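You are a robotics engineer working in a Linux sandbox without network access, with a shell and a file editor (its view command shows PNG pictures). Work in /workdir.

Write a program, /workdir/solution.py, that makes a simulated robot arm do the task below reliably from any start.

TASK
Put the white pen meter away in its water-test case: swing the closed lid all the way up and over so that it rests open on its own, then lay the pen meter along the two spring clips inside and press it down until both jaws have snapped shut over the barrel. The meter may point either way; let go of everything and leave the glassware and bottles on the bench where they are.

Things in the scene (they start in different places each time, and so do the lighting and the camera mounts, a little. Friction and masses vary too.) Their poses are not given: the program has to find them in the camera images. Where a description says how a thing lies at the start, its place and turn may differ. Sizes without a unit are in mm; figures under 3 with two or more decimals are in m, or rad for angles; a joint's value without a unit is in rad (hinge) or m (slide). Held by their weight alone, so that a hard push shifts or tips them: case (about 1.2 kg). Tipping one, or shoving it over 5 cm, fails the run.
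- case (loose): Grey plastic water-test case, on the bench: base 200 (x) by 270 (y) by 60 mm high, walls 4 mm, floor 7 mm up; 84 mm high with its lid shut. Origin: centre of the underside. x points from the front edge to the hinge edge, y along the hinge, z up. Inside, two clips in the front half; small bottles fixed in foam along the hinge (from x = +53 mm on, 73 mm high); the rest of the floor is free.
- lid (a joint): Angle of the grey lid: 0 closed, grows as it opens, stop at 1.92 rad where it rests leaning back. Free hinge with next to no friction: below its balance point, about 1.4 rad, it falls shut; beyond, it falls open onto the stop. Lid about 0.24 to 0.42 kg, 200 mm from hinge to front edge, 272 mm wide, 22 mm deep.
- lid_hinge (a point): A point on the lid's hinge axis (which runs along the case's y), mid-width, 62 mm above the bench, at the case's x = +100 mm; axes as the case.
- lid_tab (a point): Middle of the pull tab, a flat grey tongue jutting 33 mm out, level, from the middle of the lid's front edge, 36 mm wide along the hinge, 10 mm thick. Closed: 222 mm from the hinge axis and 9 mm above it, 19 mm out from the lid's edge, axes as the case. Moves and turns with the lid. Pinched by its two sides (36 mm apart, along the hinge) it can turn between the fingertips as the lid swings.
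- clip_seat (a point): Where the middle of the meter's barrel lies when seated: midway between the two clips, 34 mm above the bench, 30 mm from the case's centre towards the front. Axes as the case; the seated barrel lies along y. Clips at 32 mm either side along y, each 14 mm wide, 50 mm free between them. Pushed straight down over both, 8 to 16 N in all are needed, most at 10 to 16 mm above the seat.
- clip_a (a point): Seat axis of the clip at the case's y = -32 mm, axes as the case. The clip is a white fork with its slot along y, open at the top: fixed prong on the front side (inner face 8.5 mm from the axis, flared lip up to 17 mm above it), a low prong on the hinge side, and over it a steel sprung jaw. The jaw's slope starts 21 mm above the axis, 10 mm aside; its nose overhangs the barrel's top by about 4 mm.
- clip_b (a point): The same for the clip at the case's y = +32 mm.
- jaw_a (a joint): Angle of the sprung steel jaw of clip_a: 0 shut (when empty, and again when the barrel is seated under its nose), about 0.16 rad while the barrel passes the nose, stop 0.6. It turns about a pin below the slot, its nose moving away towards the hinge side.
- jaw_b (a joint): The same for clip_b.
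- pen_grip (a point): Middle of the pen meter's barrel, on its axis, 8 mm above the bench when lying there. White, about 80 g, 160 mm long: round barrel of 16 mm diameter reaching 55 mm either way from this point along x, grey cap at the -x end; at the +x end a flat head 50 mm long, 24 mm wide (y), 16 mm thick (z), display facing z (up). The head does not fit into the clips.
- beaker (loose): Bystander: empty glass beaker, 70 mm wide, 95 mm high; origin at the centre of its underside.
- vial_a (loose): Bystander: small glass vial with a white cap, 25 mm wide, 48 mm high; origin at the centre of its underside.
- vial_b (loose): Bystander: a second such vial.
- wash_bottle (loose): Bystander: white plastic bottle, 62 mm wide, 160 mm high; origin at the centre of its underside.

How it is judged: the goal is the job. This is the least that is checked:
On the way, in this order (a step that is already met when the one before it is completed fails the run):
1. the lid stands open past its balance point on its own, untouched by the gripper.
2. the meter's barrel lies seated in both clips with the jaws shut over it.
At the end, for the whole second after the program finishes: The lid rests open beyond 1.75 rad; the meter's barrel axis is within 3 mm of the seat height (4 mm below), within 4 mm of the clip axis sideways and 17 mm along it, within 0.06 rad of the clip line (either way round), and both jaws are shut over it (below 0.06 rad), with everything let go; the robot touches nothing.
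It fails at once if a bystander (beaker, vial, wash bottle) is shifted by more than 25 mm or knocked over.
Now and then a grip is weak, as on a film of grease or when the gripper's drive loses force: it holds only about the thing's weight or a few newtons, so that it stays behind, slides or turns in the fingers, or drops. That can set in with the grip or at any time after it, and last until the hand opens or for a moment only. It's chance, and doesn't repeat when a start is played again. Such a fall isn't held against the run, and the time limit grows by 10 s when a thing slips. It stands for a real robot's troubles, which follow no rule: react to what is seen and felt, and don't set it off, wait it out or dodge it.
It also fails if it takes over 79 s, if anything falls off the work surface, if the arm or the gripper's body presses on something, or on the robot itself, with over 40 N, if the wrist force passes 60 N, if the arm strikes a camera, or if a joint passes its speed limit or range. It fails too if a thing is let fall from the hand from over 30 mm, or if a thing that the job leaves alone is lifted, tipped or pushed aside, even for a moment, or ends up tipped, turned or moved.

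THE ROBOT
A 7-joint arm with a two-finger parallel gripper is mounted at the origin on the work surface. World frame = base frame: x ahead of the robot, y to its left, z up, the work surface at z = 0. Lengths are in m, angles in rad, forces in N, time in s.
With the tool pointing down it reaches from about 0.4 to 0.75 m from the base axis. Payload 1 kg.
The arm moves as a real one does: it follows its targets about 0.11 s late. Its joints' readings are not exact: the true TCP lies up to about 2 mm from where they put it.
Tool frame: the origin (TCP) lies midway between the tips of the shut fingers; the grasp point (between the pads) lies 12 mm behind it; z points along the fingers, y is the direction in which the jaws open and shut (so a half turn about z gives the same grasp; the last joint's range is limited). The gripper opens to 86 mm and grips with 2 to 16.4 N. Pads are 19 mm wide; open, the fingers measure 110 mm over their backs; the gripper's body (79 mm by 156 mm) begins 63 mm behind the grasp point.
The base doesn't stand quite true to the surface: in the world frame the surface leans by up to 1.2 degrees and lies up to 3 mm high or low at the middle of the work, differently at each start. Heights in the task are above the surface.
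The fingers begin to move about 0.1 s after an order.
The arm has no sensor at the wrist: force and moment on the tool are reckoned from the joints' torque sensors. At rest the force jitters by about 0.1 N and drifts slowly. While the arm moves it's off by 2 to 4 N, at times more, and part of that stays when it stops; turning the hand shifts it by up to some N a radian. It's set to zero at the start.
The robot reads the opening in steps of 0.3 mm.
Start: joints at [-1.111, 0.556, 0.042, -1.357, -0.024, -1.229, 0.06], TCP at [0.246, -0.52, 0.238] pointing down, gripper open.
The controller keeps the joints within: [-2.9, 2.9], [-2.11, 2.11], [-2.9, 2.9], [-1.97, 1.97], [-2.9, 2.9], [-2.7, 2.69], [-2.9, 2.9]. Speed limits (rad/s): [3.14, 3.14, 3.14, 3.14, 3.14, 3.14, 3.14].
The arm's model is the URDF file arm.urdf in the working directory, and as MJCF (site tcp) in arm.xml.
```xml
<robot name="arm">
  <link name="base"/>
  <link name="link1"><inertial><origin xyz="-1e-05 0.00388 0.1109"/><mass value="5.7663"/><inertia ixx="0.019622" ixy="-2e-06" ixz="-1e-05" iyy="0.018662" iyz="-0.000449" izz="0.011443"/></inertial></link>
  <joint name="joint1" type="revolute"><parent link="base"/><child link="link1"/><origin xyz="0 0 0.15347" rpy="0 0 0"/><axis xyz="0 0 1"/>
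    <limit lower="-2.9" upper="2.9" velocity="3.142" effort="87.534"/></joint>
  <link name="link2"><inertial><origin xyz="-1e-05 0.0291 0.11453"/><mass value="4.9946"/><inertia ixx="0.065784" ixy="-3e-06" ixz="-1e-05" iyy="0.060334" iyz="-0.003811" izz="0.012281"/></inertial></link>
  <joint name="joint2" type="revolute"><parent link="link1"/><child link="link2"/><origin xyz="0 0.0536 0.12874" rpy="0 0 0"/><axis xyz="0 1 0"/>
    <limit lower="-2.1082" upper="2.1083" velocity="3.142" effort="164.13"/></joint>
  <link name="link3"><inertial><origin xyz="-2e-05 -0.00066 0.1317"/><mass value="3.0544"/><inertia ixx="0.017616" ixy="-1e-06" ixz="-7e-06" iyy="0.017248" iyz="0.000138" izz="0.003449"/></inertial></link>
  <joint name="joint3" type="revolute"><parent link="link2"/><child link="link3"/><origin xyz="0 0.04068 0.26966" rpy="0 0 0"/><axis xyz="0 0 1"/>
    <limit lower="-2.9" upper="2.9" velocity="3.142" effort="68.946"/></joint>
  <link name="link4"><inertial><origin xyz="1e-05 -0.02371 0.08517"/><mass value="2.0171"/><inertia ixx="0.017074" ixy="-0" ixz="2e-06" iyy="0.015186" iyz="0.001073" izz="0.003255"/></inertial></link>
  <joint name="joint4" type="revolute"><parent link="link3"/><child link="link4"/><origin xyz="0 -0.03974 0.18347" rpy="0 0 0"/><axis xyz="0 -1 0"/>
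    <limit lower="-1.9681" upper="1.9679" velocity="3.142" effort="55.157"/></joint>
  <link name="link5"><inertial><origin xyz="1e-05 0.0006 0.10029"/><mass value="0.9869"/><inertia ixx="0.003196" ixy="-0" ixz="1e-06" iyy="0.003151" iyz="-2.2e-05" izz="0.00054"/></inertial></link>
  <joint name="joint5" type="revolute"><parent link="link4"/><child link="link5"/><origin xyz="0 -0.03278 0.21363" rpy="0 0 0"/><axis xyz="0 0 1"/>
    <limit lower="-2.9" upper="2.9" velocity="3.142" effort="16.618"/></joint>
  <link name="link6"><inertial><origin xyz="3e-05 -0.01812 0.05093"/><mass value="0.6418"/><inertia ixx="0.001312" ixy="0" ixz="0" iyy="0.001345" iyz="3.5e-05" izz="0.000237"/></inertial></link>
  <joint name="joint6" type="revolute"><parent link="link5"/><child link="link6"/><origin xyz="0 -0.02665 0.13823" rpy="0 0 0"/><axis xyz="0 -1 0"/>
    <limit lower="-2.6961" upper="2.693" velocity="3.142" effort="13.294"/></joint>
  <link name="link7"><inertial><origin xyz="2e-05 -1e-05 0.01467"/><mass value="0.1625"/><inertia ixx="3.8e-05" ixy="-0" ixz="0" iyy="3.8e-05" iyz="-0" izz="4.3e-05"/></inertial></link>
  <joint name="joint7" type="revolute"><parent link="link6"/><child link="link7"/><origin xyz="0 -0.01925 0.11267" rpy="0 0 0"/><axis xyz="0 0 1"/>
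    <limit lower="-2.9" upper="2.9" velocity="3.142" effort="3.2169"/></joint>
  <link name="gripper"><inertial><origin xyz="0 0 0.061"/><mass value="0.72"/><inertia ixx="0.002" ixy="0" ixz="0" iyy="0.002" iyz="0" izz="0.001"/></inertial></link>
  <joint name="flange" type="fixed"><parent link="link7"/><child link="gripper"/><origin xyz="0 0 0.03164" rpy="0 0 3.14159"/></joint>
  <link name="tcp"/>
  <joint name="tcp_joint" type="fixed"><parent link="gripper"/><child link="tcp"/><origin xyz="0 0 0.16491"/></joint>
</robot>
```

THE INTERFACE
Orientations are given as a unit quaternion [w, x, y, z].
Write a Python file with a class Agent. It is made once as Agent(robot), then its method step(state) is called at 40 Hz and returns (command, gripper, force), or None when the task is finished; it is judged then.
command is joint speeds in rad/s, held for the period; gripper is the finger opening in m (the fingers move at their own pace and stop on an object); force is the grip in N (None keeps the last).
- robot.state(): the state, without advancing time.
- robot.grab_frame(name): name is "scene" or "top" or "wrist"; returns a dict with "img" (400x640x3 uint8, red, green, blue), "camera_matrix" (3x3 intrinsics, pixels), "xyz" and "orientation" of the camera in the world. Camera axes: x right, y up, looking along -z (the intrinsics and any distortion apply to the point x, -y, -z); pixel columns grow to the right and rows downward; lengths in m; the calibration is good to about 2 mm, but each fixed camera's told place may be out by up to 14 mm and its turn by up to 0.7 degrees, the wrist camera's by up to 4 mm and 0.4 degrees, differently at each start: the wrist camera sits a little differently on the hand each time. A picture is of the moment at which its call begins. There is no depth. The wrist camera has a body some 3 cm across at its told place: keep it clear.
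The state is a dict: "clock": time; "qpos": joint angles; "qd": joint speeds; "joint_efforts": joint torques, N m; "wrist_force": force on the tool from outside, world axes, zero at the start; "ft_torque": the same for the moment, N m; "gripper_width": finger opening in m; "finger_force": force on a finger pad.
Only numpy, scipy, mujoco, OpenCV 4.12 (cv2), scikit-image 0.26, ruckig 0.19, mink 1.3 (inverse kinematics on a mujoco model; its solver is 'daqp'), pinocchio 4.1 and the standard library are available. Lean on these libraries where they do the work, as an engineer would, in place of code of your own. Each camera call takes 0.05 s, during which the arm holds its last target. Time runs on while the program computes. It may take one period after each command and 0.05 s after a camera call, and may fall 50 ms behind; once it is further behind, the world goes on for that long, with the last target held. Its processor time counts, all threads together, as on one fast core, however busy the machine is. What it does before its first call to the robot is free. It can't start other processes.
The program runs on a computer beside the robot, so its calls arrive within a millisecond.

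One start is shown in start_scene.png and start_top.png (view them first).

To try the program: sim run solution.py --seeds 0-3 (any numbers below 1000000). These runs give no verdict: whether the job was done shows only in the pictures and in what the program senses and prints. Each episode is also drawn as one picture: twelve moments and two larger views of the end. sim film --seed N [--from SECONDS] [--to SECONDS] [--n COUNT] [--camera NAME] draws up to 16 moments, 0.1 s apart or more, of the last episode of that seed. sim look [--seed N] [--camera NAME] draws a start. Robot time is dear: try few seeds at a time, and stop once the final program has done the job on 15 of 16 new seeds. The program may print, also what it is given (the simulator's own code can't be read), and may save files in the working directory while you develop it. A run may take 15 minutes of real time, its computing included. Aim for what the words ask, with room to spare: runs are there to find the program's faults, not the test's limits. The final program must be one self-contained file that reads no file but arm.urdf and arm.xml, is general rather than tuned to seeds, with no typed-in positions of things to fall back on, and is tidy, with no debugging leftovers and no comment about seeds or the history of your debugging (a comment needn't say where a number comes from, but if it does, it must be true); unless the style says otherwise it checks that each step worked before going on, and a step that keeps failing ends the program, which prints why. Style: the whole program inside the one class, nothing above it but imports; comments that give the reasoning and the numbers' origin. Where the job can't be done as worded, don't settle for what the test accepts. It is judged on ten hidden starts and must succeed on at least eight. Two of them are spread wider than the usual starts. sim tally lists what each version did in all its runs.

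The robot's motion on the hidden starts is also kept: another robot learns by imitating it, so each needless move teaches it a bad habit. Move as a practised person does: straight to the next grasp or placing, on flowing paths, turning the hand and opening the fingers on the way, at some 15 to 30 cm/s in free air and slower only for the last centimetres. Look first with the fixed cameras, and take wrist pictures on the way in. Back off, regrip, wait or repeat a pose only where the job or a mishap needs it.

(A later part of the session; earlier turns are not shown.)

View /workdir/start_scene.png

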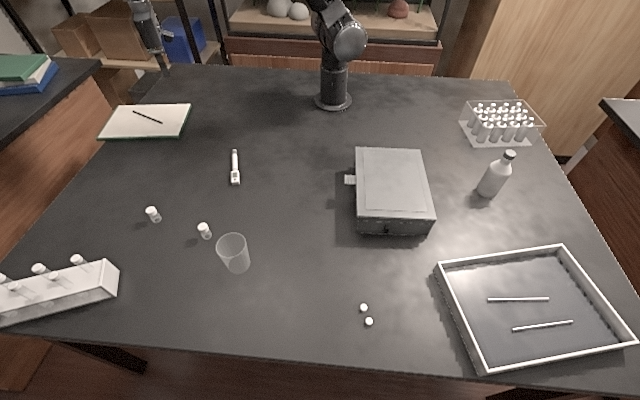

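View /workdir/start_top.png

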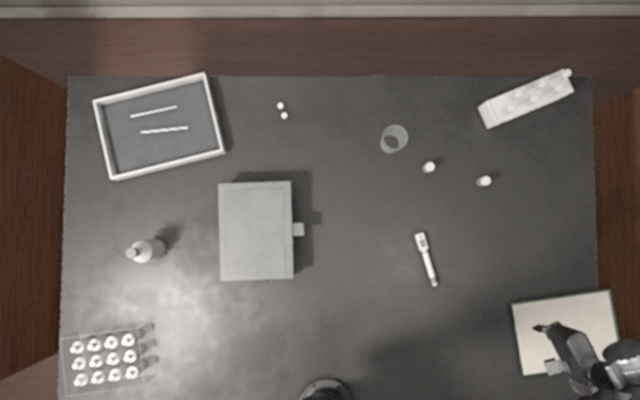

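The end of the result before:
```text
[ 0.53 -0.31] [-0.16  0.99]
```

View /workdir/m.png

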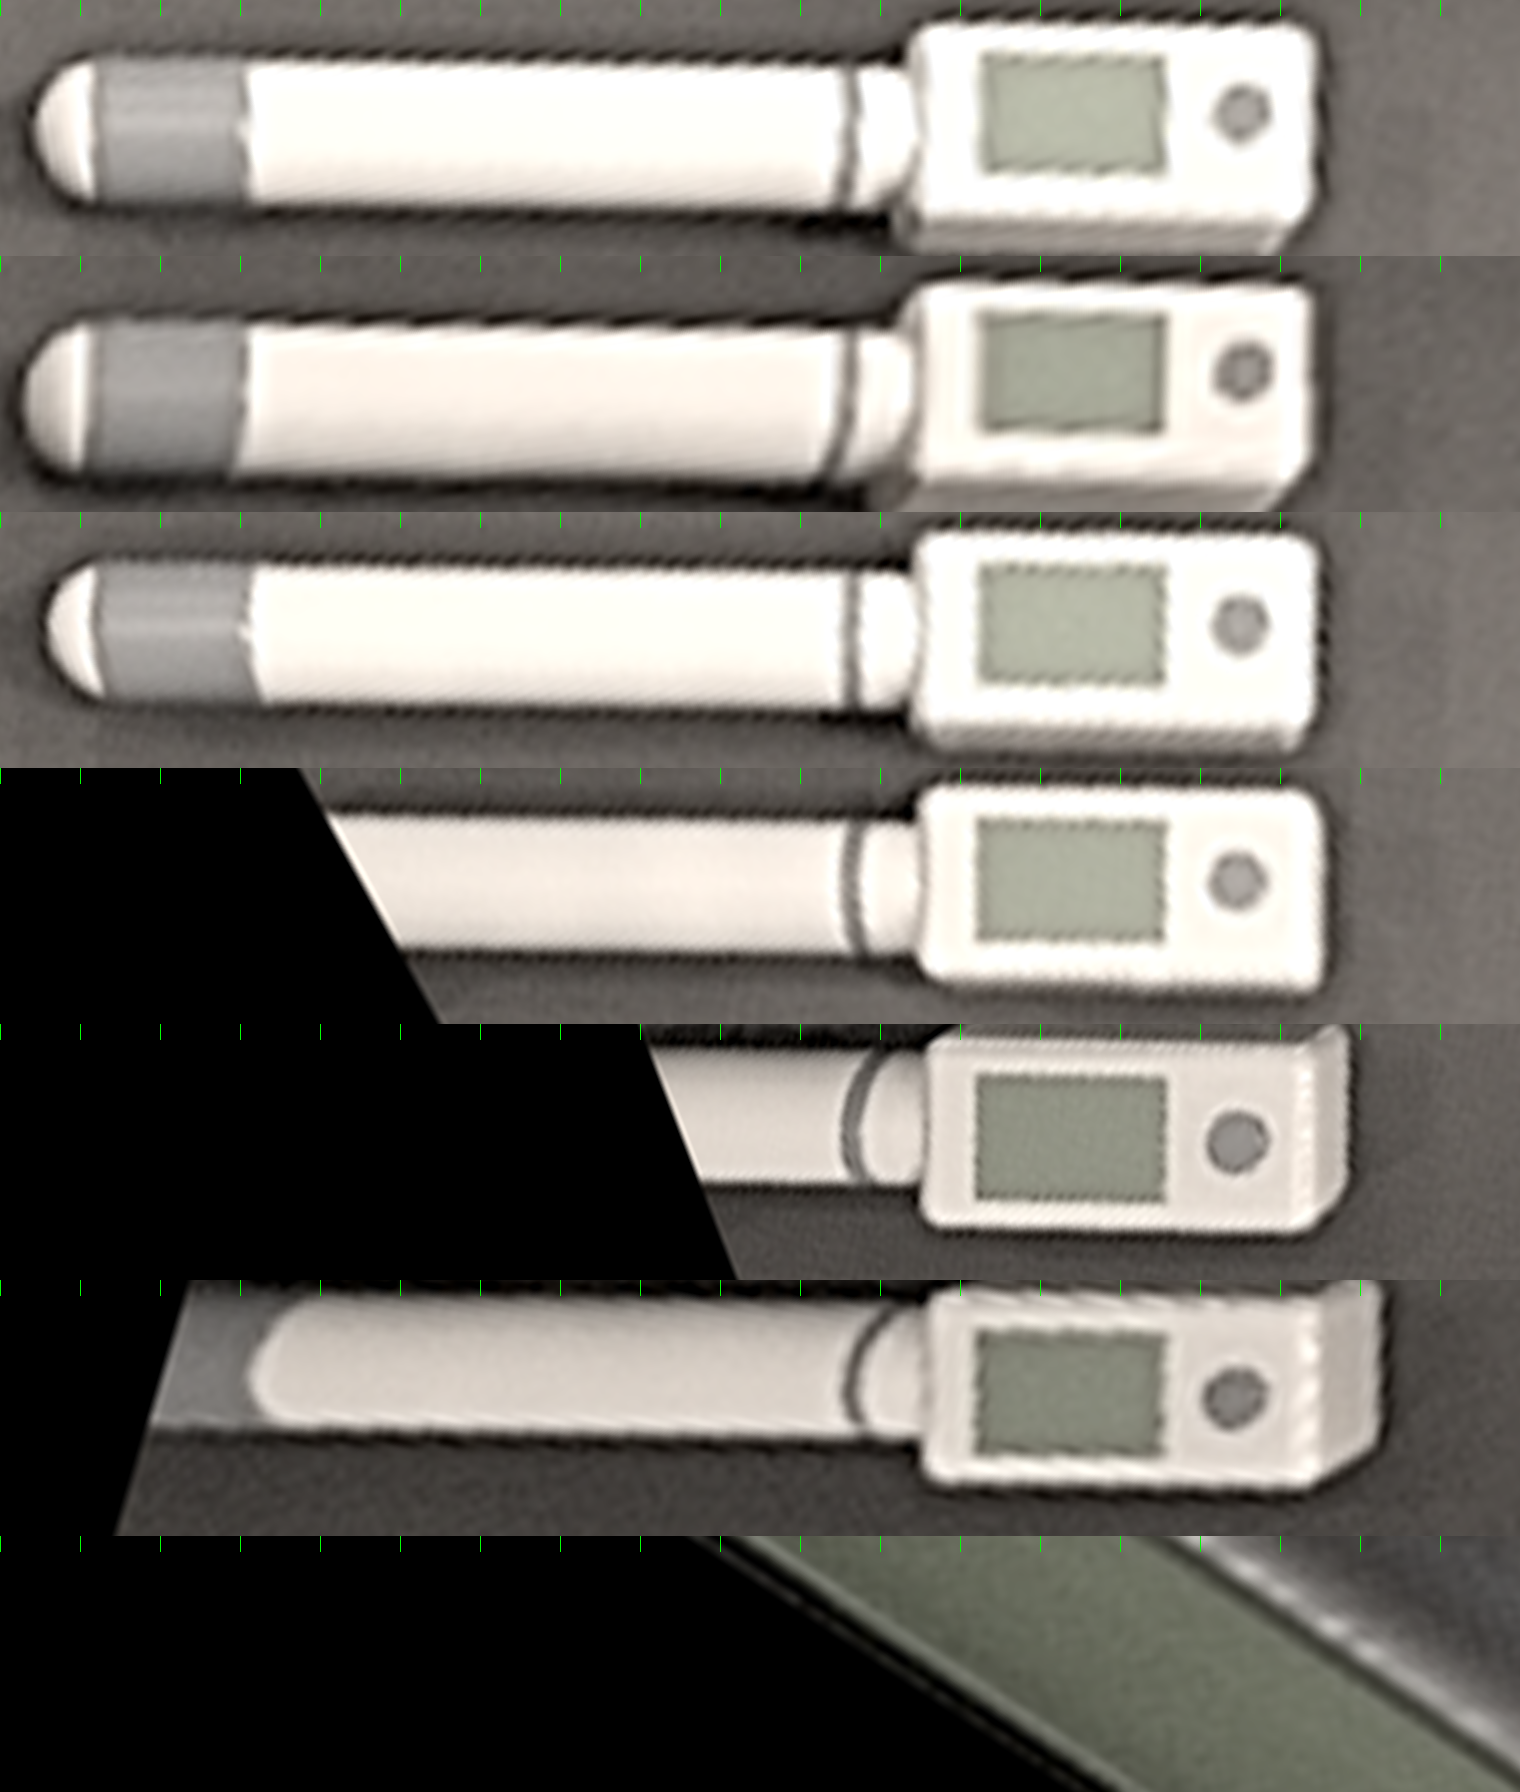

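```bash
cd /workdir; cat > solution.py <<'E'
from collections import deque
from itertools import product
from types import SimpleNamespace

import cv2
import mink
import mujoco
import numpy as np
from scipy.interpolate import BSpline, interp1d
from scipy.spatial.transform import Rotation


class Agent:
    class GiveUp(Exception):
        """A step keeps failing."""

    DT = 0.025
    LAG = 0.11
    UP = np.array([0.0, 0.0, 1.0])
    GRIP = 16.4
    PAD_DEPTH = 0.012
    HINGE = np.array([0.100, 0.0, 0.062])
    SEAT = np.array([-0.030, 0.0, 0.034])
    TAB_WIDTH = 0.036
    RADIUS = 0.008

    def __init__(self, robot):
        self.robot = robot
        cv2.setNumThreads(1)
        model = mujoco.MjModel.from_xml_path("arm.xml")
        self.planned = mink.Configuration(model)
        self.measured = mink.Configuration(model)
        self.hand_task = mink.FrameTask("tcp", "site", 1.0, 0.2)
        self.elbow_task = mink.PostureTask(model, [0, 0, 0.005, 0, 0, 0, 0])
        self.elbow_task.set_target(np.zeros(7))
        self.limits = [mink.ConfigurationLimit(model, gain=0.2, min_distance_from_limits=0.04),
                       mink.VelocityLimit(model, {f"joint{i}": 2.2 for i in range(1, 8)})]
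        self.mount, self.case, self.pen = (
            SimpleNamespace(p=np.zeros(3), R=np.eye(3), rows=slice(i, i + 6), fixes=0) for i in (0, 6, 12))
        self.cov = np.eye(18)
        self.opening = 0.086
        self.held = None
        self.period = self.DT
        self.trim = np.zeros(7)
        self.trim_gain = 4.0
        self.history = deque(maxlen=16)
        self.job = self.run()

    def step(self, state):
        self.sense(state)
        try:
            next(self.job)
        except StopIteration:
            return None
        except self.GiveUp as reason:
            print("Giving up:", reason)
            return None
        return self.joint_speeds(), self.opening, self.GRIP

    # ------------------------------------------------------------------ the job

    def run(self):
        self.survey()
        yield from self.open_lid()
        yield from self.pick_pen()
        yield from self.clip_pen()

    def survey(self):
        self.sent = self.state["qpos"].copy()
        self.planned.update(self.sent)
        self.history.extend((self.state["clock"] - age, self.sent) for age in (1, 0))
        self.target = self.pose_of(self.hand.p, self.hand.R)
        top = self.view("top")
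        _, self.case.p, self.case.R = self.scan(top, self.lid_score, 0.084)
        _, self.pen.p, self.pen.R = self.scan(top, self.pen_score, 0.012)
        self.case.p[2], self.pen.p[2] = 0.0, self.RADIUS
        self.forget(self.case, [0.015, 0.015, 0.005, 0.015, 0.015, 0.03])
        self.forget(self.pen, [0.015, 0.015, 0.006, 0.015, 0.015, 0.06])
        self.forget(self.mount, [0.003] * 3 + [0.007] * 3)
        self.look()

    def tab_pose(self, angle, lean=0.0):
        tab = self.HINGE + Rotation.from_euler("y", angle).apply([-0.224, 0, 0.009])
        R = self.case.R @ Rotation.from_euler("y", np.pi - lean).as_matrix()
        return self.pose_of(self.place(self.case, tab) + self.PAD_DEPTH * R[:, 2], R)

    def lid_arc(self, lean):
        return np.array([self.tab_pose(1.88 * u, lean * u) for u in np.linspace(0, 1, 30)])

    def open_lid(self):
        self.opening = 0.060
        tab = self.tab_pose(0)
        path = self.curve(self.target, self.above(tab, 0.15), self.above(tab, 0.05), tab)
        yield from self.follow(path, goal=lambda: self.tab_pose(0),
                               watch=lambda: self.look((self.case, self.lid_edges), (self.pen, self.pen_edges)))
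        yield from self.close_fingers()
        print('tab', self.state['gripper_width'])
        self.trim_gain = 1.0
        yield from self.follow(self.lid_arc(0.3), speed=0.20, watch=self.look)
        self.trim_gain = 4.0
        yield from self.open_fingers(0.050)

    def grasp_pose(self, way):
        along = way * self.pen.R[:, 0]
        across = np.cross(along, self.UP)
        across /= np.linalg.norm(across)
        R = np.column_stack([along, across, np.cross(along, across)])
        return self.pose_of(self.pen.p + 0.0055 * R[:, 2], R)

    def pick_pen(self):
        clip_yaw = self.clip_pose()[3]
        way = min((1, -1), key=lambda w: np.hypot(self.grasp_pose(w)[3] - self.target[3], self.grasp_pose(w)[3] - clip_yaw))
        grasp = self.grasp_pose(way)
        clear = self.above(self.target, 0.03) - np.r_[0.07 * self.case.R[:, 0], 0, 0, 0]
        path = self.curve(self.target, (self.target + clear) / 2, clear, self.above(grasp, 0.19), self.above(grasp, 0.07), grasp)
        yield from self.follow(path, goal=lambda: self.grasp_pose(way), watch=lambda: self.look((self.pen, self.pen_edges)))
        yield from self.close_fingers()
        print('pen', self.state['gripper_width'])

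    def clip_pose(self):
        seat = self.place(self.case, self.SEAT)
        along = self.case.R[:, 1] * np.sign(self.case.R[:, 1] @ seat)
        down = -self.case.R[:, 2]
        return self.pose_of(seat + 0.0055 * down, np.column_stack([along, np.cross(down, along), down]))

    def clip_pen(self):
        goal = self.above(self.clip_pose(), 0.032)
        path = self.curve(self.target, self.above(self.target, 0.05), self.above(self.target, 0.15),
                          self.above(goal, 0.10), self.above(goal, 0.03), goal)
        yield from self.follow(path, goal=lambda: goal, watch=self.look)
        self.trim_gain = 0
        zero = self.state["wrist_force"][2]
        for i in range(80):
            self.target = self.above(self.target, -0.025 * self.DT)
            if i % 10 == 0: self.look()
            yield
            if self.state["wrist_force"][2] - zero > 22: break
        for i in range(8): yield
        self.look()
        self.target[2] = self.hand.p[2]
        for i in range(8): yield
        yield from self.open_fingers(0.04)
        yield from self.follow(self.curve(self.target, self.above(self.target, 0.04), self.above(self.target, 0.08)), watch=self.look)

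    # ------------------------------------------------------------------ motion

    def sense(self, state):
        self.state = state
        self.measured.update(state["qpos"])
        site = self.measured.data.site("tcp")
        self.hand = SimpleNamespace(p=site.xpos.copy(), R=site.xmat.reshape(3, 3).copy())

    def joint_speeds(self):
        R = mink.SO3.from_matrix(self.rotation_of(self.target))
        self.hand_task.set_target(mink.SE3.from_rotation_and_translation(R, self.target[:3]))
        speeds = mink.solve_ik(self.planned, [self.hand_task, self.elbow_task], self.period, "daqp",
                               damping=2e-4, limits=self.limits)
        self.planned.integrate_inplace(speeds, self.period)
        now = self.state["clock"]
        self.history.extend([(now + 1e-4, self.history[-1][1]), (now + self.DT, self.planned.q)])
        due = interp1d(*zip(*self.history), axis=0)(now - self.LAG)
        self.trim = np.clip(self.trim + self.trim_gain * self.DT * (due - self.state["qpos"]), -0.03, 0.03)
        command = np.clip((self.planned.q + self.trim - self.sent) / self.DT, -2.8, 2.8)
        self.sent = self.sent + command * self.DT
        self.period = self.DT
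        return command

    @staticmethod
    def pose_of(p, R):
        yaw, pitch, roll = Rotation.from_matrix(R * [1, -1, -1]).as_euler("ZYX")
        bearing = np.arctan2(p[1], p[0])
        return np.r_[p, bearing + (yaw - bearing + np.pi) % (2 * np.pi) - np.pi, pitch, roll]

    @staticmethod
    def rotation_of(pose):
        return Rotation.from_euler("ZYX", pose[..., 3:]).as_matrix() * [1, -1, -1]

    @staticmethod
    def above(pose, height):
        return pose + [0, 0, height, 0, 0, 0]

    @staticmethod
    def place(body, points):
        return body.p + np.asarray(points) @ body.R.T

    @staticmethod
    def curve(*corners):
        knots = np.r_[0, 0, np.linspace(0, 1, len(corners) - 1), 1, 1]
        return BSpline(knots, np.array(corners), 2)(np.linspace(0, 1, 120))

    def timed(self, path, speed, landing):
        legs = np.linalg.norm(np.diff(path, axis=0) * [1, 1, 1, 0.14, 0.25, 0.25], axis=1) + 1e-9
        at = interp1d(np.r_[0, np.cumsum(legs)], path, axis=0, fill_value="extrapolate")
        s = legs.sum() * (1 - np.cos(np.linspace(0, np.pi, 100))) / 2
        left = s[-1] - s
        v = np.minimum(np.sqrt(2 * 0.7 * np.minimum(s, left)), speed)
        if landing:
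            v = np.minimum(v, 0.025 + 2.5 * left)
        t = np.r_[0, np.cumsum(2 * np.diff(s) / (v[1:] + v[:-1]))]
        return lambda time: at(np.interp(time, t, s)), t[-1]

    def follow(self, path, speed=0.28, goal=None, watch=None, abort=None):
        at, duration = self.timed(path, speed, landing=goal is not None)
        time, tick = 0.0, 0
        shift = eased = self.target - path[0]
        while time < duration + 0.6:
            if abort and abort():
                return False
            tick += 1
            if watch and time < duration - 0.25 and tick % 8 in (7, 0):
                self.period = 2 * self.DT
                if tick % 8 == 0:
                    watch()
            time += self.period
            wanted = goal() - path[-1] if goal else 0.0
            eased = eased + (wanted - eased) * self.period / 0.1
            shift = shift + (eased - shift) * self.period / 0.1
            self.target = at(time) + shift
            yield
            if time > duration and (not goal or np.linalg.norm(self.hand.p - goal()[:3]) < 0.0015):
                break
        return True

    def close_fingers(self):
        self.opening = 0.0
        widths = []
        while len(widths) < 8 or widths[-3] - widths[-1] > 0.0004:
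            yield
            widths.append(self.state["gripper_width"])

    def open_fingers(self, opening):
        self.opening = opening
        free = min(opening - 0.002, self.state["gripper_width"] + 0.005)
        for _ in range(40):
            yield
            if self.state["gripper_width"] > free:
                break

    # ------------------------------------------------------------------ finding things

    def view(self, name):
        self.sense(self.robot.state())
        frame = self.robot.grab_frame(name)
        R = Rotation.from_quat(frame["orientation"], scalar_first=True).as_matrix() * [1, -1, -1]
        grey = cv2.cvtColor(frame["img"], cv2.COLOR_RGB2GRAY).astype(np.float32)
        return SimpleNamespace(p=np.array(frame["xyz"]), R=R, K=frame["camera_matrix"], rgb=frame["img"], grey=grey)

    @staticmethod
    def project(view, points):
        rays = (points - view.p) @ (view.R @ view.K.T)
        return rays[..., :2] / np.maximum(rays[..., 2:], 0.01)

    def scan(self, view, score, height, centre=(0.55, 0.0), size=330):
        best = (-np.inf,)
        for yaw in np.radians(np.arange(0, 180, 4)):
            R = Rotation.from_euler("z", yaw).as_matrix()
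            axes = 0.004 * R[:, :2]
            corner = np.r_[centre, height] - axes.sum(axis=1) * size / 2
            H = view.K @ view.R.T @ np.c_[axes, corner - view.p]
            plan = cv2.warpPerspective(view.grey, H, (size, size), flags=cv2.INTER_LINEAR | cv2.WARP_INVERSE_MAP,
                                       borderMode=cv2.BORDER_REPLICATE)
            for way, scores in zip((1, -1), score(plan)):
                _, peak, _, cell = cv2.minMaxLoc(scores)
                if peak > best[0]:
                    best = peak, corner + axes @ np.add(cell, 40), R * [way, way, 1]
        return best

    @staticmethod
    def beside(plan, x, y):
        return plan[40 + y:y - 40, 40 + x:x - 40]

    def lid_score(self, plan):
        at = self.beside
        gx, gy = (np.clip(cv2.Sobel(plan, -1, *order, scale=1 / 64), -1, 1) for order in ((1, 0), (0, 1)))
        long, short, tip, flank = (np.sqrt(np.abs(cv2.blur(g, box)))
                                   for g, box in ((gx, (1, 61)), (gy, (45, 1)), (gx, (1, 7)), (gy, (5, 1))))
        clutter = cv2.blur(np.abs(gx) + np.abs(gy), (43, 61))
        lid = at(long, -25, 0) + at(long, 25, 0) + at(short, 0, -34) + at(short, 0, 34) - 2 * at(clutter, 0, 0)
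        return [lid + (at(tip, -34 * w, 0) + at(flank, -30 * w, 4) + at(flank, -30 * w, -4)) / 3 for w in (1, -1)]

    def pen_score(self, plan):
        at = self.beside
        soft = cv2.blur(plan, (3, 3))
        ridge = np.sqrt(np.maximum(soft - np.maximum(np.roll(soft, 5, 0), np.roll(soft, -5, 0)), 0))
        scores = []
        for w in (1, -1):
            body = np.minimum.reduce([at(ridge, x * w, 0) for x in (-6, -2, 2, 6, 10, 24)])
            beyond = np.maximum(at(ridge, -18 * w, 0), at(ridge, 31 * w, 0))
            head = sum(at(plan, a * w, y) - at(plan, b * w, y) for a, b in ((20, -8), (23, -11)) for y in (-2, 2))
            scores.append(body - beyond + np.sqrt(np.maximum(head, 0)) / 4)
        return scores

    # ------------------------------------------------------------------ edge models

    @staticmethod
    def lines(*segments):
        rows = []
        for start, end, count, sign in segments:
            run = np.subtract(end, start)
            rows += [np.r_[start + run * (i + 0.5) / count, run / np.linalg.norm(run), sign] for i in range(count)]
        return np.array(rows)

    @staticmethod
    def mirrored(edges):
        return np.vstack([edges, edges * [1, -1, 1, -1, 1, -1, 1]])

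    def pad_edges(self):
        y = self.state["gripper_width"] / 2
        return self.mirrored(self.lines(
            ((0.007, y, 0), (-0.008, y, 0), 3, 0),
            ((-0.0093, y, -0.002), (-0.0093, y, -0.024), 4, 0),
            ((-0.0093, y, -0.0255), (-0.0093, y + 0.003, -0.0255), 1, 0),
            ((0.0095, y + 0.003, 0), (0.0095, y + 0.0065, 0), 1, 0)))

    def lid_edges(self, _eye):
        return self.mirrored(self.lines(
            ((0.100, 0, 0.084), (0.100, 0.134, 0.084), 5, 1),
            ((0.098, 0.136, 0.084), (-0.101, 0.136, 0.084), 12, 1),
            ((-0.103, 0.134, 0.084), (-0.103, 0.025, 0.084), 7, 1),
            ((-0.108, 0.018, 0.076), (-0.134, 0.018, 0.076), 3, 1),
            ((-0.136, 0.016, 0.076), (-0.136, 0, 0.076), 2, 1)))

    def pen_edges(self, eye):
        axis = np.array([1.0, 0, 0])
        near = np.r_[0, eye[1:]] / np.linalg.norm(eye[1:])
        side = np.cross(near, axis)
        rows = [np.r_[x * axis + w * self.RADIUS * side, -w * axis, 1]
                for x in np.linspace(-0.024, 0.040, 9) for w in (1, -1)]
        for x, w in ((-0.048, 1), (-0.029, -1), (0.045, 1), (0.0475, -1)):
            rows += [np.r_[x * axis + self.RADIUS * near, w * side, 1]] * 2
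        outward = np.cross(eye + 0.047 * axis, side)
        rows += [np.r_[-0.047 * axis + self.RADIUS * outward / np.linalg.norm(outward), -side, 1]] * 2
        rows += [np.r_[0.105 * axis + 0.006 * near * np.sign(0.105 - eye[0]), side, 1]] * 2
        flank = np.sign(side) * [0, 0.010, 0.006] + 0.002 * side
        rows += [np.r_[x * axis + w * flank, -w * axis, 1] for x in (0.065, 0.080, 0.095) for w in (1, -1)]
        return np.array(rows)

    # ------------------------------------------------------------------ wrist camera

    def forget(self, body, spread):
        self.cov[body.rows, :] = self.cov[:, body.rows] = 0
        self.loosen(body, spread)
        body.fixes = 0

    def loosen(self, body, spread):
        self.cov[body.rows, body.rows] += np.diag(np.square(spread))

    @staticmethod
    def nudge(body, twist):
        body.p = body.p + body.R @ twist[:3]
        body.R = body.R @ Rotation.from_rotvec(twist[3:]).as_matrix()

    @staticmethod
    def sample(image, pixels):
        grid = pixels.reshape(len(pixels), -1, 2).astype(np.float32)
        return cv2.remap(image, grid, None, cv2.INTER_LINEAR).reshape(pixels.shape[:-1] + image.shape[2:])

    def aim(self, view):
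        view.p, view.R = self.place(self.hand, self.mount.p), self.hand.R @ self.mount.R

    def look(self, *things):
        view = self.view("wrist")
        view.grey = cv2.GaussianBlur(view.grey, (0, 0), 0.8)
        view.free = np.ones(view.grey.shape, np.uint8)
        if not self.mount.fixes:
            self.find_pads(view)
        self.aim(view)
        if abs(self.state["gripper_width"] - self.opening) < 0.001 and self.opening > 0.03:
            self.fit(view, self.hand, self.pad_edges())
        self.mask_hand(view)
        for body, model in things:
            self.loosen(body, [0.0003] * 3 + [0.001] * 3)
            edges = model((view.p - body.p) @ body.R)
            if body.fixes:
                self.fit(view, body, edges)
            elif self.sample(view.free, self.trace(view, body, edges)[0]).mean() > 0.6:
                self.lock(view, body, edges)
        return view

    def find_pads(self, view):
        self.mount.p, self.mount.R = (view.p - self.hand.p) @ self.hand.R, self.hand.R.T @ view.R
        rgb = view.rgb.astype(np.float32)
        orange = np.clip((rgb[..., 0] - rgb[..., 2]) / (rgb[..., 0] + 20), 0.1, 0.3)
        drawn = np.zeros_like(orange)
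        y = self.state["gripper_width"] / 2
        for w in (1, -1):
            self.paint(view, drawn, self.hand, product((-0.009, 0.009), (w * y, w * (y + 0.003)), (0, -0.0255)), 1)
        left, top, width, height = cv2.boundingRect(drawn.astype(np.uint8))
        template, window = (a[top - m:top + height + m, left - m:left + width + m] for a, m in ((drawn, 6), (orange, 26)))
        shift = np.subtract(cv2.minMaxLoc(cv2.matchTemplate(window, template, cv2.TM_CCOEFF_NORMED))[3], 20)
        self.nudge(self.mount, np.r_[-shift * 0.15 / view.K[0, 0], 0, 0, 0, 0])
        self.mount.fixes = 1

    def paint(self, view, image, body, corners, value):
        pixels = self.project(view, self.place(body, list(corners)))
        cv2.fillConvexPoly(image, cv2.convexHull(np.rint(pixels).astype(np.int32)), value)

    def mask_hand(self, view):
        y = self.state["gripper_width"] / 2
        slices = [(0.001, 0.011, -0.001, 0.009), (-0.028, 0.011, -0.001, 0.013), (-0.060, 0.014, 0.004, 0.028)]
        for w in (1, -1):
            for pair in zip(slices, slices[1:]):
                corners = [(s * x, w * (y + out), z) for z, x, *outs in pair for out in outs for s in (1, -1)]
                self.paint(view, view.free, self.hand, corners, 0)
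            self.paint(view, view.free, self.hand, product((-0.016, 0.016), (w * (y + 0.015), w * 0.12), (-0.06, -0.08)), 0)
        view.free[-8:] = 0
        view.free = cv2.erode(view.free, np.ones((9, 9), np.uint8), borderValue=0)

    def trace(self, view, body, edges):
        pixels = self.project(view, self.place(body, edges[:, :3]))
        along = self.project(view, self.place(body, edges[:, :3] + 1e-4 * edges[:, 3:6])) - pixels
        along /= np.linalg.norm(along, axis=1, keepdims=True) + 1e-12
        return pixels, along, along[:, ::-1] * [1, -1]

    def lock(self, view, body, edges):
        before = body.p, body.R
        soft = cv2.GaussianBlur(view.grey, (0, 0), 1.2)
        shifts = np.array(list(product(np.arange(-0.03, 0.031, 0.0025), repeat=2))) @ body.R[:, :2].T
        best = (-np.inf,)
        for yaw in np.linspace(-0.075, 0.075, 7):
            turned = SimpleNamespace(p=body.p, R=body.R @ Rotation.from_euler("z", yaw).as_matrix())
            normal = self.trace(view, turned, edges)[2]
            pixels = self.project(view, self.place(turned, edges[:, :3]) + shifts[:, None])
            contrast = self.sample(soft, pixels + 2 * normal) - self.sample(soft, pixels - 2 * normal)
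            scores = (np.sqrt(np.maximum(contrast, 0)) * self.sample(view.free, pixels)).sum(axis=1)
            if scores.max() > best[0]:
                best = scores.max(), body.p + shifts[scores.argmax()], turned.R
        _, body.p, body.R = best
        if not self.fit(view, body, edges, share=0.7):
            body.p, body.R = before

    def find_edges(self, view, body, edges, reach):
        pixels, along, normal = self.trace(view, body, edges)
        offsets = np.arange(-reach - 1, reach + 1.1, 0.25)
        strips = (pixels[:, None, None] + normal[:, None, None] * offsets[:, None, None]
                  + along[:, None, None] * np.arange(-2, 3)[:, None])
        if body is self.hand:
            profile = self.sample(view.rgb, strips).mean(axis=2)
            contrast = np.abs(profile[:, 8:] - profile[:, :-8]).mean(axis=2)
        else:
            profile = self.sample(view.grey, strips).mean(axis=2)
            contrast = profile[:, 8:] - profile[:, :-8]
            contrast = np.where(edges[:, 6:] == 0, np.abs(contrast), contrast)
        offsets = offsets[4:-4]
        offset = offsets[contrast.argmax(axis=1)]
        visible = self.sample(view.free, pixels) > 0
        found = visible & (contrast.max(axis=1) > 8) & (np.abs(offset) < reach)
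        return pixels + offset[:, None] * normal, normal, found, visible

    def fit(self, view, body, edges, share=0.5):
        bodies = (self.mount, self.case, self.pen)
        before = [(b.p, b.R) for b in bodies]
        prior, moved = np.linalg.inv(self.cov), np.zeros(18)
        for reach in (6, 4, 3, 2, 2):
            seen, normal, found, visible = self.find_edges(view, body, edges, min(reach, 3) if body is self.hand else reach)
            points = self.place(body, edges[:, :3])
            pixels, rays = self.project(view, points), (points - view.p) @ view.R
            miss = np.sum((seen - pixels) * normal, axis=1)
            slope = np.c_[view.K[0, 0] * normal, -np.sum(normal * (pixels - view.K[:2, 2]), axis=1)] / rays[:, 2:]
            J = np.zeros((len(edges), 18))
            J[:, self.mount.rows] = -np.c_[slope, np.cross(rays, slope)]
            if body is not self.hand:
                slope = slope @ view.R.T @ body.R
                J[:, body.rows] = np.c_[slope, np.cross(edges[:, :3], slope)]
            weight = found / (1 + (3 * miss / reach) ** 2) / (1.5 if body is self.hand else 0.7) ** 2
            information = prior + J.T * weight @ J
            change = np.linalg.solve(information, J.T * weight @ miss - prior @ moved)
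            moved += change
            for b in bodies:
                self.nudge(b, change[b.rows])
            self.aim(view)
        agreeing = np.sum(found & (np.abs(miss) < 1.2))
        self.q = (int(agreeing), int(visible.sum()), len(edges))
        if agreeing < max(8, share * visible.sum()):
            for b, pose in zip(bodies, before):
                b.p, b.R = pose
            self.aim(view)
            return False
        self.cov = np.linalg.inv(information)
        if body is not self.hand:
            body.fixes += 1
        return True
E
cat > wrap.py <<'E'

import pickle as _pk, time as _tm
_Base = Agent
class Agent(_Base):
    def __init__(s, robot):
        super().__init__(robot); s.L=[]; s.F=[]; s.fits=[]; s.id=f'{_tm.time()%100000:.3f}'
    def view(s,name):
        v=super().view(name); s.F.append(dict(name=name,st=s.state,rgb=v.rgb,p=v.p,R=v.R,K=v.K,hand=(s.hand.p,s.hand.R),fits=[],opening=s.opening,cov=s.cov.copy(),pre=[(b.p,b.R,b.fixes) for b in (s.mount,s.case,s.pen)])); return v
    def fit(s,view,body,edges,*a,**k):
        ok=super().fit(view,body,edges,*a,**k)
        n='pad' if body is s.hand else 'case' if body is s.case else 'pen'
        s.F[-1]['fits'].append((n,ok,edges,body.p,body.R,view.p,view.R,view.free))
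        return ok
    def step(s,st):
        try: o=super().step(st)
        except Exception:
            import traceback; print(traceback.format_exc()); o=None
        if o is None or st['clock']>78.5:
            print('log',s.id); _pk.dump((s.L,s.F),open(f'data/r_{s.id}.pkl','wb'))
        else: s.L.append((s.state,s.target.copy(),s.hand.p,s.trim.copy(),o,s.hand.R))
        return o
E
cat > go.sh <<'E'
#!/bin/bash
cat solution.py wrap.py $2 > dev.py; sim run dev.py --seeds $1 | tee last.txt
python - <<'P'
import re,os
t=open('last.txt').read()
for b in re.split(r'(?m)^seed ',t)[1:]:
    m=re.search(r'log (\S+)',b)
    if m: os.replace(f'data/r_{m[1]}.pkl',f'data/s{b.split(":")[0]}.pkl')
P
E
chmod +x go.sh
cat > an.py <<'E'
import pickle,sys,numpy as np,cv2
from types import SimpleNamespace as NS
from scipy.spatial.transform import Rotation as Ro
from solution import Agent
np.set_printoptions(precision=1,suppress=True,linewidth=190)
def draw(f,A,pr=True):
    a=f['rgb'][...,::-1].copy();s=f"{f['st']['clock']:.2f} {f['name']} z{f['hand'][0][2]*1e3:.0f} m{f['pre'][0][0]*1e3}"
    for n,ok,e,p,R,vp,vR,free in f['fits']:
        v=NS(p=vp,R=vR,K=f['K'],rgb=f['rgb'],free=free,grey=cv2.GaussianBlur(cv2.cvtColor(f['rgb'],cv2.COLOR_RGB2GRAY).astype(np.float32),(0,0),.8));b=NS(p=p,R=R);A.hand=b if n=='pad' else None
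        seen,nr,found,vis=A.find_edges(v,b,e,2);u=A.trace(v,b,e)[0];good=found&(np.linalg.norm(seen-u,axis=1)<1.2)
        s+=f" | {n} {'ok' if ok else 'NO'} {good.sum()}/{vis.sum()}"+('' if n=='pad' else f" {p*1e3} {Ro.from_matrix(R).as_euler('ZYX',degrees=True)}")
        for q,g,vv in zip(u,good,vis):
            if vv: cv2.circle(a,np.rint(q).astype(int),1,(0,220,0) if g else (0,0,255),-1)
        if n!='pad':cv2.drawContours(a,cv2.findContours(free,cv2.RETR_LIST,cv2.CHAIN_APPROX_SIMPLE)[0],-1,(255,128,0))
    cv2.putText(a,f"{f['st']['clock']:.2f}",(5,20),0,.6,(0,255,255),2)
    return a,s
def sheet(im,fn='m.png'):
    im=im+[im[0]*0]*(-len(im)%3);cv2.imwrite(fn,np.vstack([np.hstack(im[i:i+3]) for i in range(0,len(im),3)]))
if __name__=='__main__':
    L,F=pickle.load(open(f'data/s{sys.argv[1]}.pkl','rb'));mode=sys.argv[2];t0,t1=map(float,sys.argv[3:5]);k=int(sys.argv[5]) if len(sys.argv)>5 else 1
    A=Agent(None)
    if mode=='f':
        im=[]
        for i,f in enumerate(F):
            if t0<=f['st']['clock']<=t1: a,s=draw(f,A);print(i,s);im.append(a)
        sheet(im[::k][:12])
    else:
        for st,tg,p,tr,o,R in [l for l in L if t0<=l[0]['clock']<=t1][::k]:
            print(f"{st['clock']:.2f}",p*1e3,'err',(tg[:3]-p)*1e3,'F',st['wrist_force'],'w %.1f ff %.1f'%(st['gripper_width']*1e3,st['finger_force']),'trim',tr*1e3)
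E
cat > t8.py <<'E'
import pickle,glob,time
from an import *
exec(open('solution.py').read()+open('wrap.py').read())
im=[]
for fn in sorted(glob.glob('data/p_*')):
    log,fr=pickle.load(open(fn,'rb'));fr=[f for f in fr if f[0]!='scene']
    class Rb:
        i=0
        def state(s):return fr[s.i][1]
        def grab_frame(s,n):s.i+=1;return fr[s.i-1][2]
    r=Rb();A=Agent(r);A.sense(r.state());A.survey()
    while r.i<12:
        A.opening=r.state()['gripper_width'];t=time.time();A.look((A.case,A.lid_edges),(A.pen,A.pen_edges));print(round(time.time()-t,3),end=' ')
    print()
    for i,f in enumerate(A.F):
        a,s=draw(f,A);print(s)
        if i%2:im.append(a)
sheet(im)
E
python t8.py
```

View /workdir/m.png

```text
0.015 0.005 0.005 0.005 0.005 0.024 0.008 0.008 0.007 0.008 
0.00 top z229 m[0. 0. 0.]
0.10 wrist z231 m[0. 0. 0.] | pad ok 0/0
1.25 wrist z226 m[  82.4    3.6 -142.4] | pad ok 0/0 | pen ok 36/36 [ 541.  -349.8    7.3] [99.4 -0.1 -0. ]
1.65 wrist z218 m[  82.2    3.6 -142.2] | pad ok 0/0 | pen ok 36/36 [ 540.4 -348.5    6.6] [99.5 -0.  -0. ]
2.05 wrist z214 m[  82.4    3.  -142.1] | pad ok 0/0 | pen ok 33/36 [ 540.5 -347.7    5.7] [99.6  0.  -0.1]
2.45 wrist z206 m[  82.4    2.5 -142.2] | pad ok 0/0 | pen ok 27/27 [ 540.2 -347.6    5.3] [99.6  0.4 -0.3]
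2.85 wrist z202 m[  82.2    2.2 -142.3] | pad ok 0/0 | pen ok 8/8 [ 539.9 -347.5    5.1] [99.7  0.2 -0.3]
3.25 wrist z198 m[  82.3    2.1 -142.2] | pad ok 0/0 | case ok 41/41 [583.7  26.3   0.3] [63.4 -0.9 -0. ] | pen NO 7/7 [ 539.9 -347.9    5.1] [99.7  0.3 -0.3]
3.65 wrist z168 m[  82.     2.1 -142.4] | pad ok 0/0 | case ok 33/33 [583.8  26.3   0.3] [63.4 -0.9 -0. ] | pen NO 5/5 [ 539.8 -347.9    5.1] [99.7  0.3 -0.3]
4.05 wrist z129 m[  82.     2.  -142.4] | pad ok 0/0 | case ok 27/27 [583.4  26.2   0.4] [63.4 -0.9  0. ] | pen NO 3/3 [ 539.7 -348.     5. ] [99.7  0.3 -0.3]
4.45 wrist z118 m[  82.     1.9 -142.5] | pad ok 0/0 | case ok 26/26 [583.3  26.1   0.5] [63.4 -0.8  0. ] | pen NO 3/3 [ 539.6 -348.1    5. ] [99.7  0.3 -0.3]
4.85 wrist z123 m[  82.     1.8 -142.5] | pad ok 0/0 | case ok 26/26 [583.1  26.1   0.2] [63.4 -0.7  0.1] | pen NO 2/2 [ 539.6 -348.3    5.1] [99.7  0.4 -0.3]
0.014 0.005 0.005 0.005 0.005 0.005 0.005 0.005 0.005 0.005 
0.00 top z238 m[0. 0. 0.]
0.10 wrist z238 m[0. 0. 0.] | pad ok 0/0
1.27 wrist z227 m[  81.3    7.6 -142.1] | pad ok 0/0 | pen ok 36/36 [ 483.2 -396.5    6.8] [25.4  0.6 -0.1]
1.67 wrist z218 m[  81.4    7.8 -142.1] | pad ok 0/0 | pen ok 36/36 [ 482.5 -396.     7.2] [25.6  1.  -0.2]
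2.07 wrist z210 m[  81.5    7.  -142.3] | pad ok 0/0 | pen NO 0/0 [ 482.5 -396.1    7.3] [25.6  1.  -0.2]
2.47 wrist z202 m[  81.6    6.9 -142.4] | pad ok 0/0 | pen NO 0/0 [ 482.5 -396.1    7.3] [25.6  1.  -0.2]
2.87 wrist z196 m[  81.5    6.9 -142.4] | pad ok 0/0 | pen NO 0/0 [ 482.6 -396.     7.4] [25.6  1.  -0.2]
3.27 wrist z189 m[  81.5    7.  -142.4] | pad ok 0/0 | pen NO 0/0 [ 482.6 -396.     7.4] [25.6  1.  -0.2]
3.67 wrist z159 m[  81.5    6.9 -142.4] | pad ok 0/0 | pen NO 0/0 [ 482.6 -396.1    7.4] [25.6  1.  -0.2]
4.07 wrist z120 m[  81.5    7.  -142.4] | pad ok 0/0 | pen NO 0/0 [ 482.6 -396.1    7.4] [25.6  1.  -0.2]
4.47 wrist z110 m[  81.4    7.  -142.4] | pad ok 0/0 | pen NO 0/0 [ 482.6 -396.1    7.3] [25.6  1.  -0.2]
4.87 wrist z115 m[  81.4    7.  -142.3] | pad ok 0/0 | pen NO 0/0 [ 482.6 -396.1    7.3] [25.6  1.  -0.2]
```

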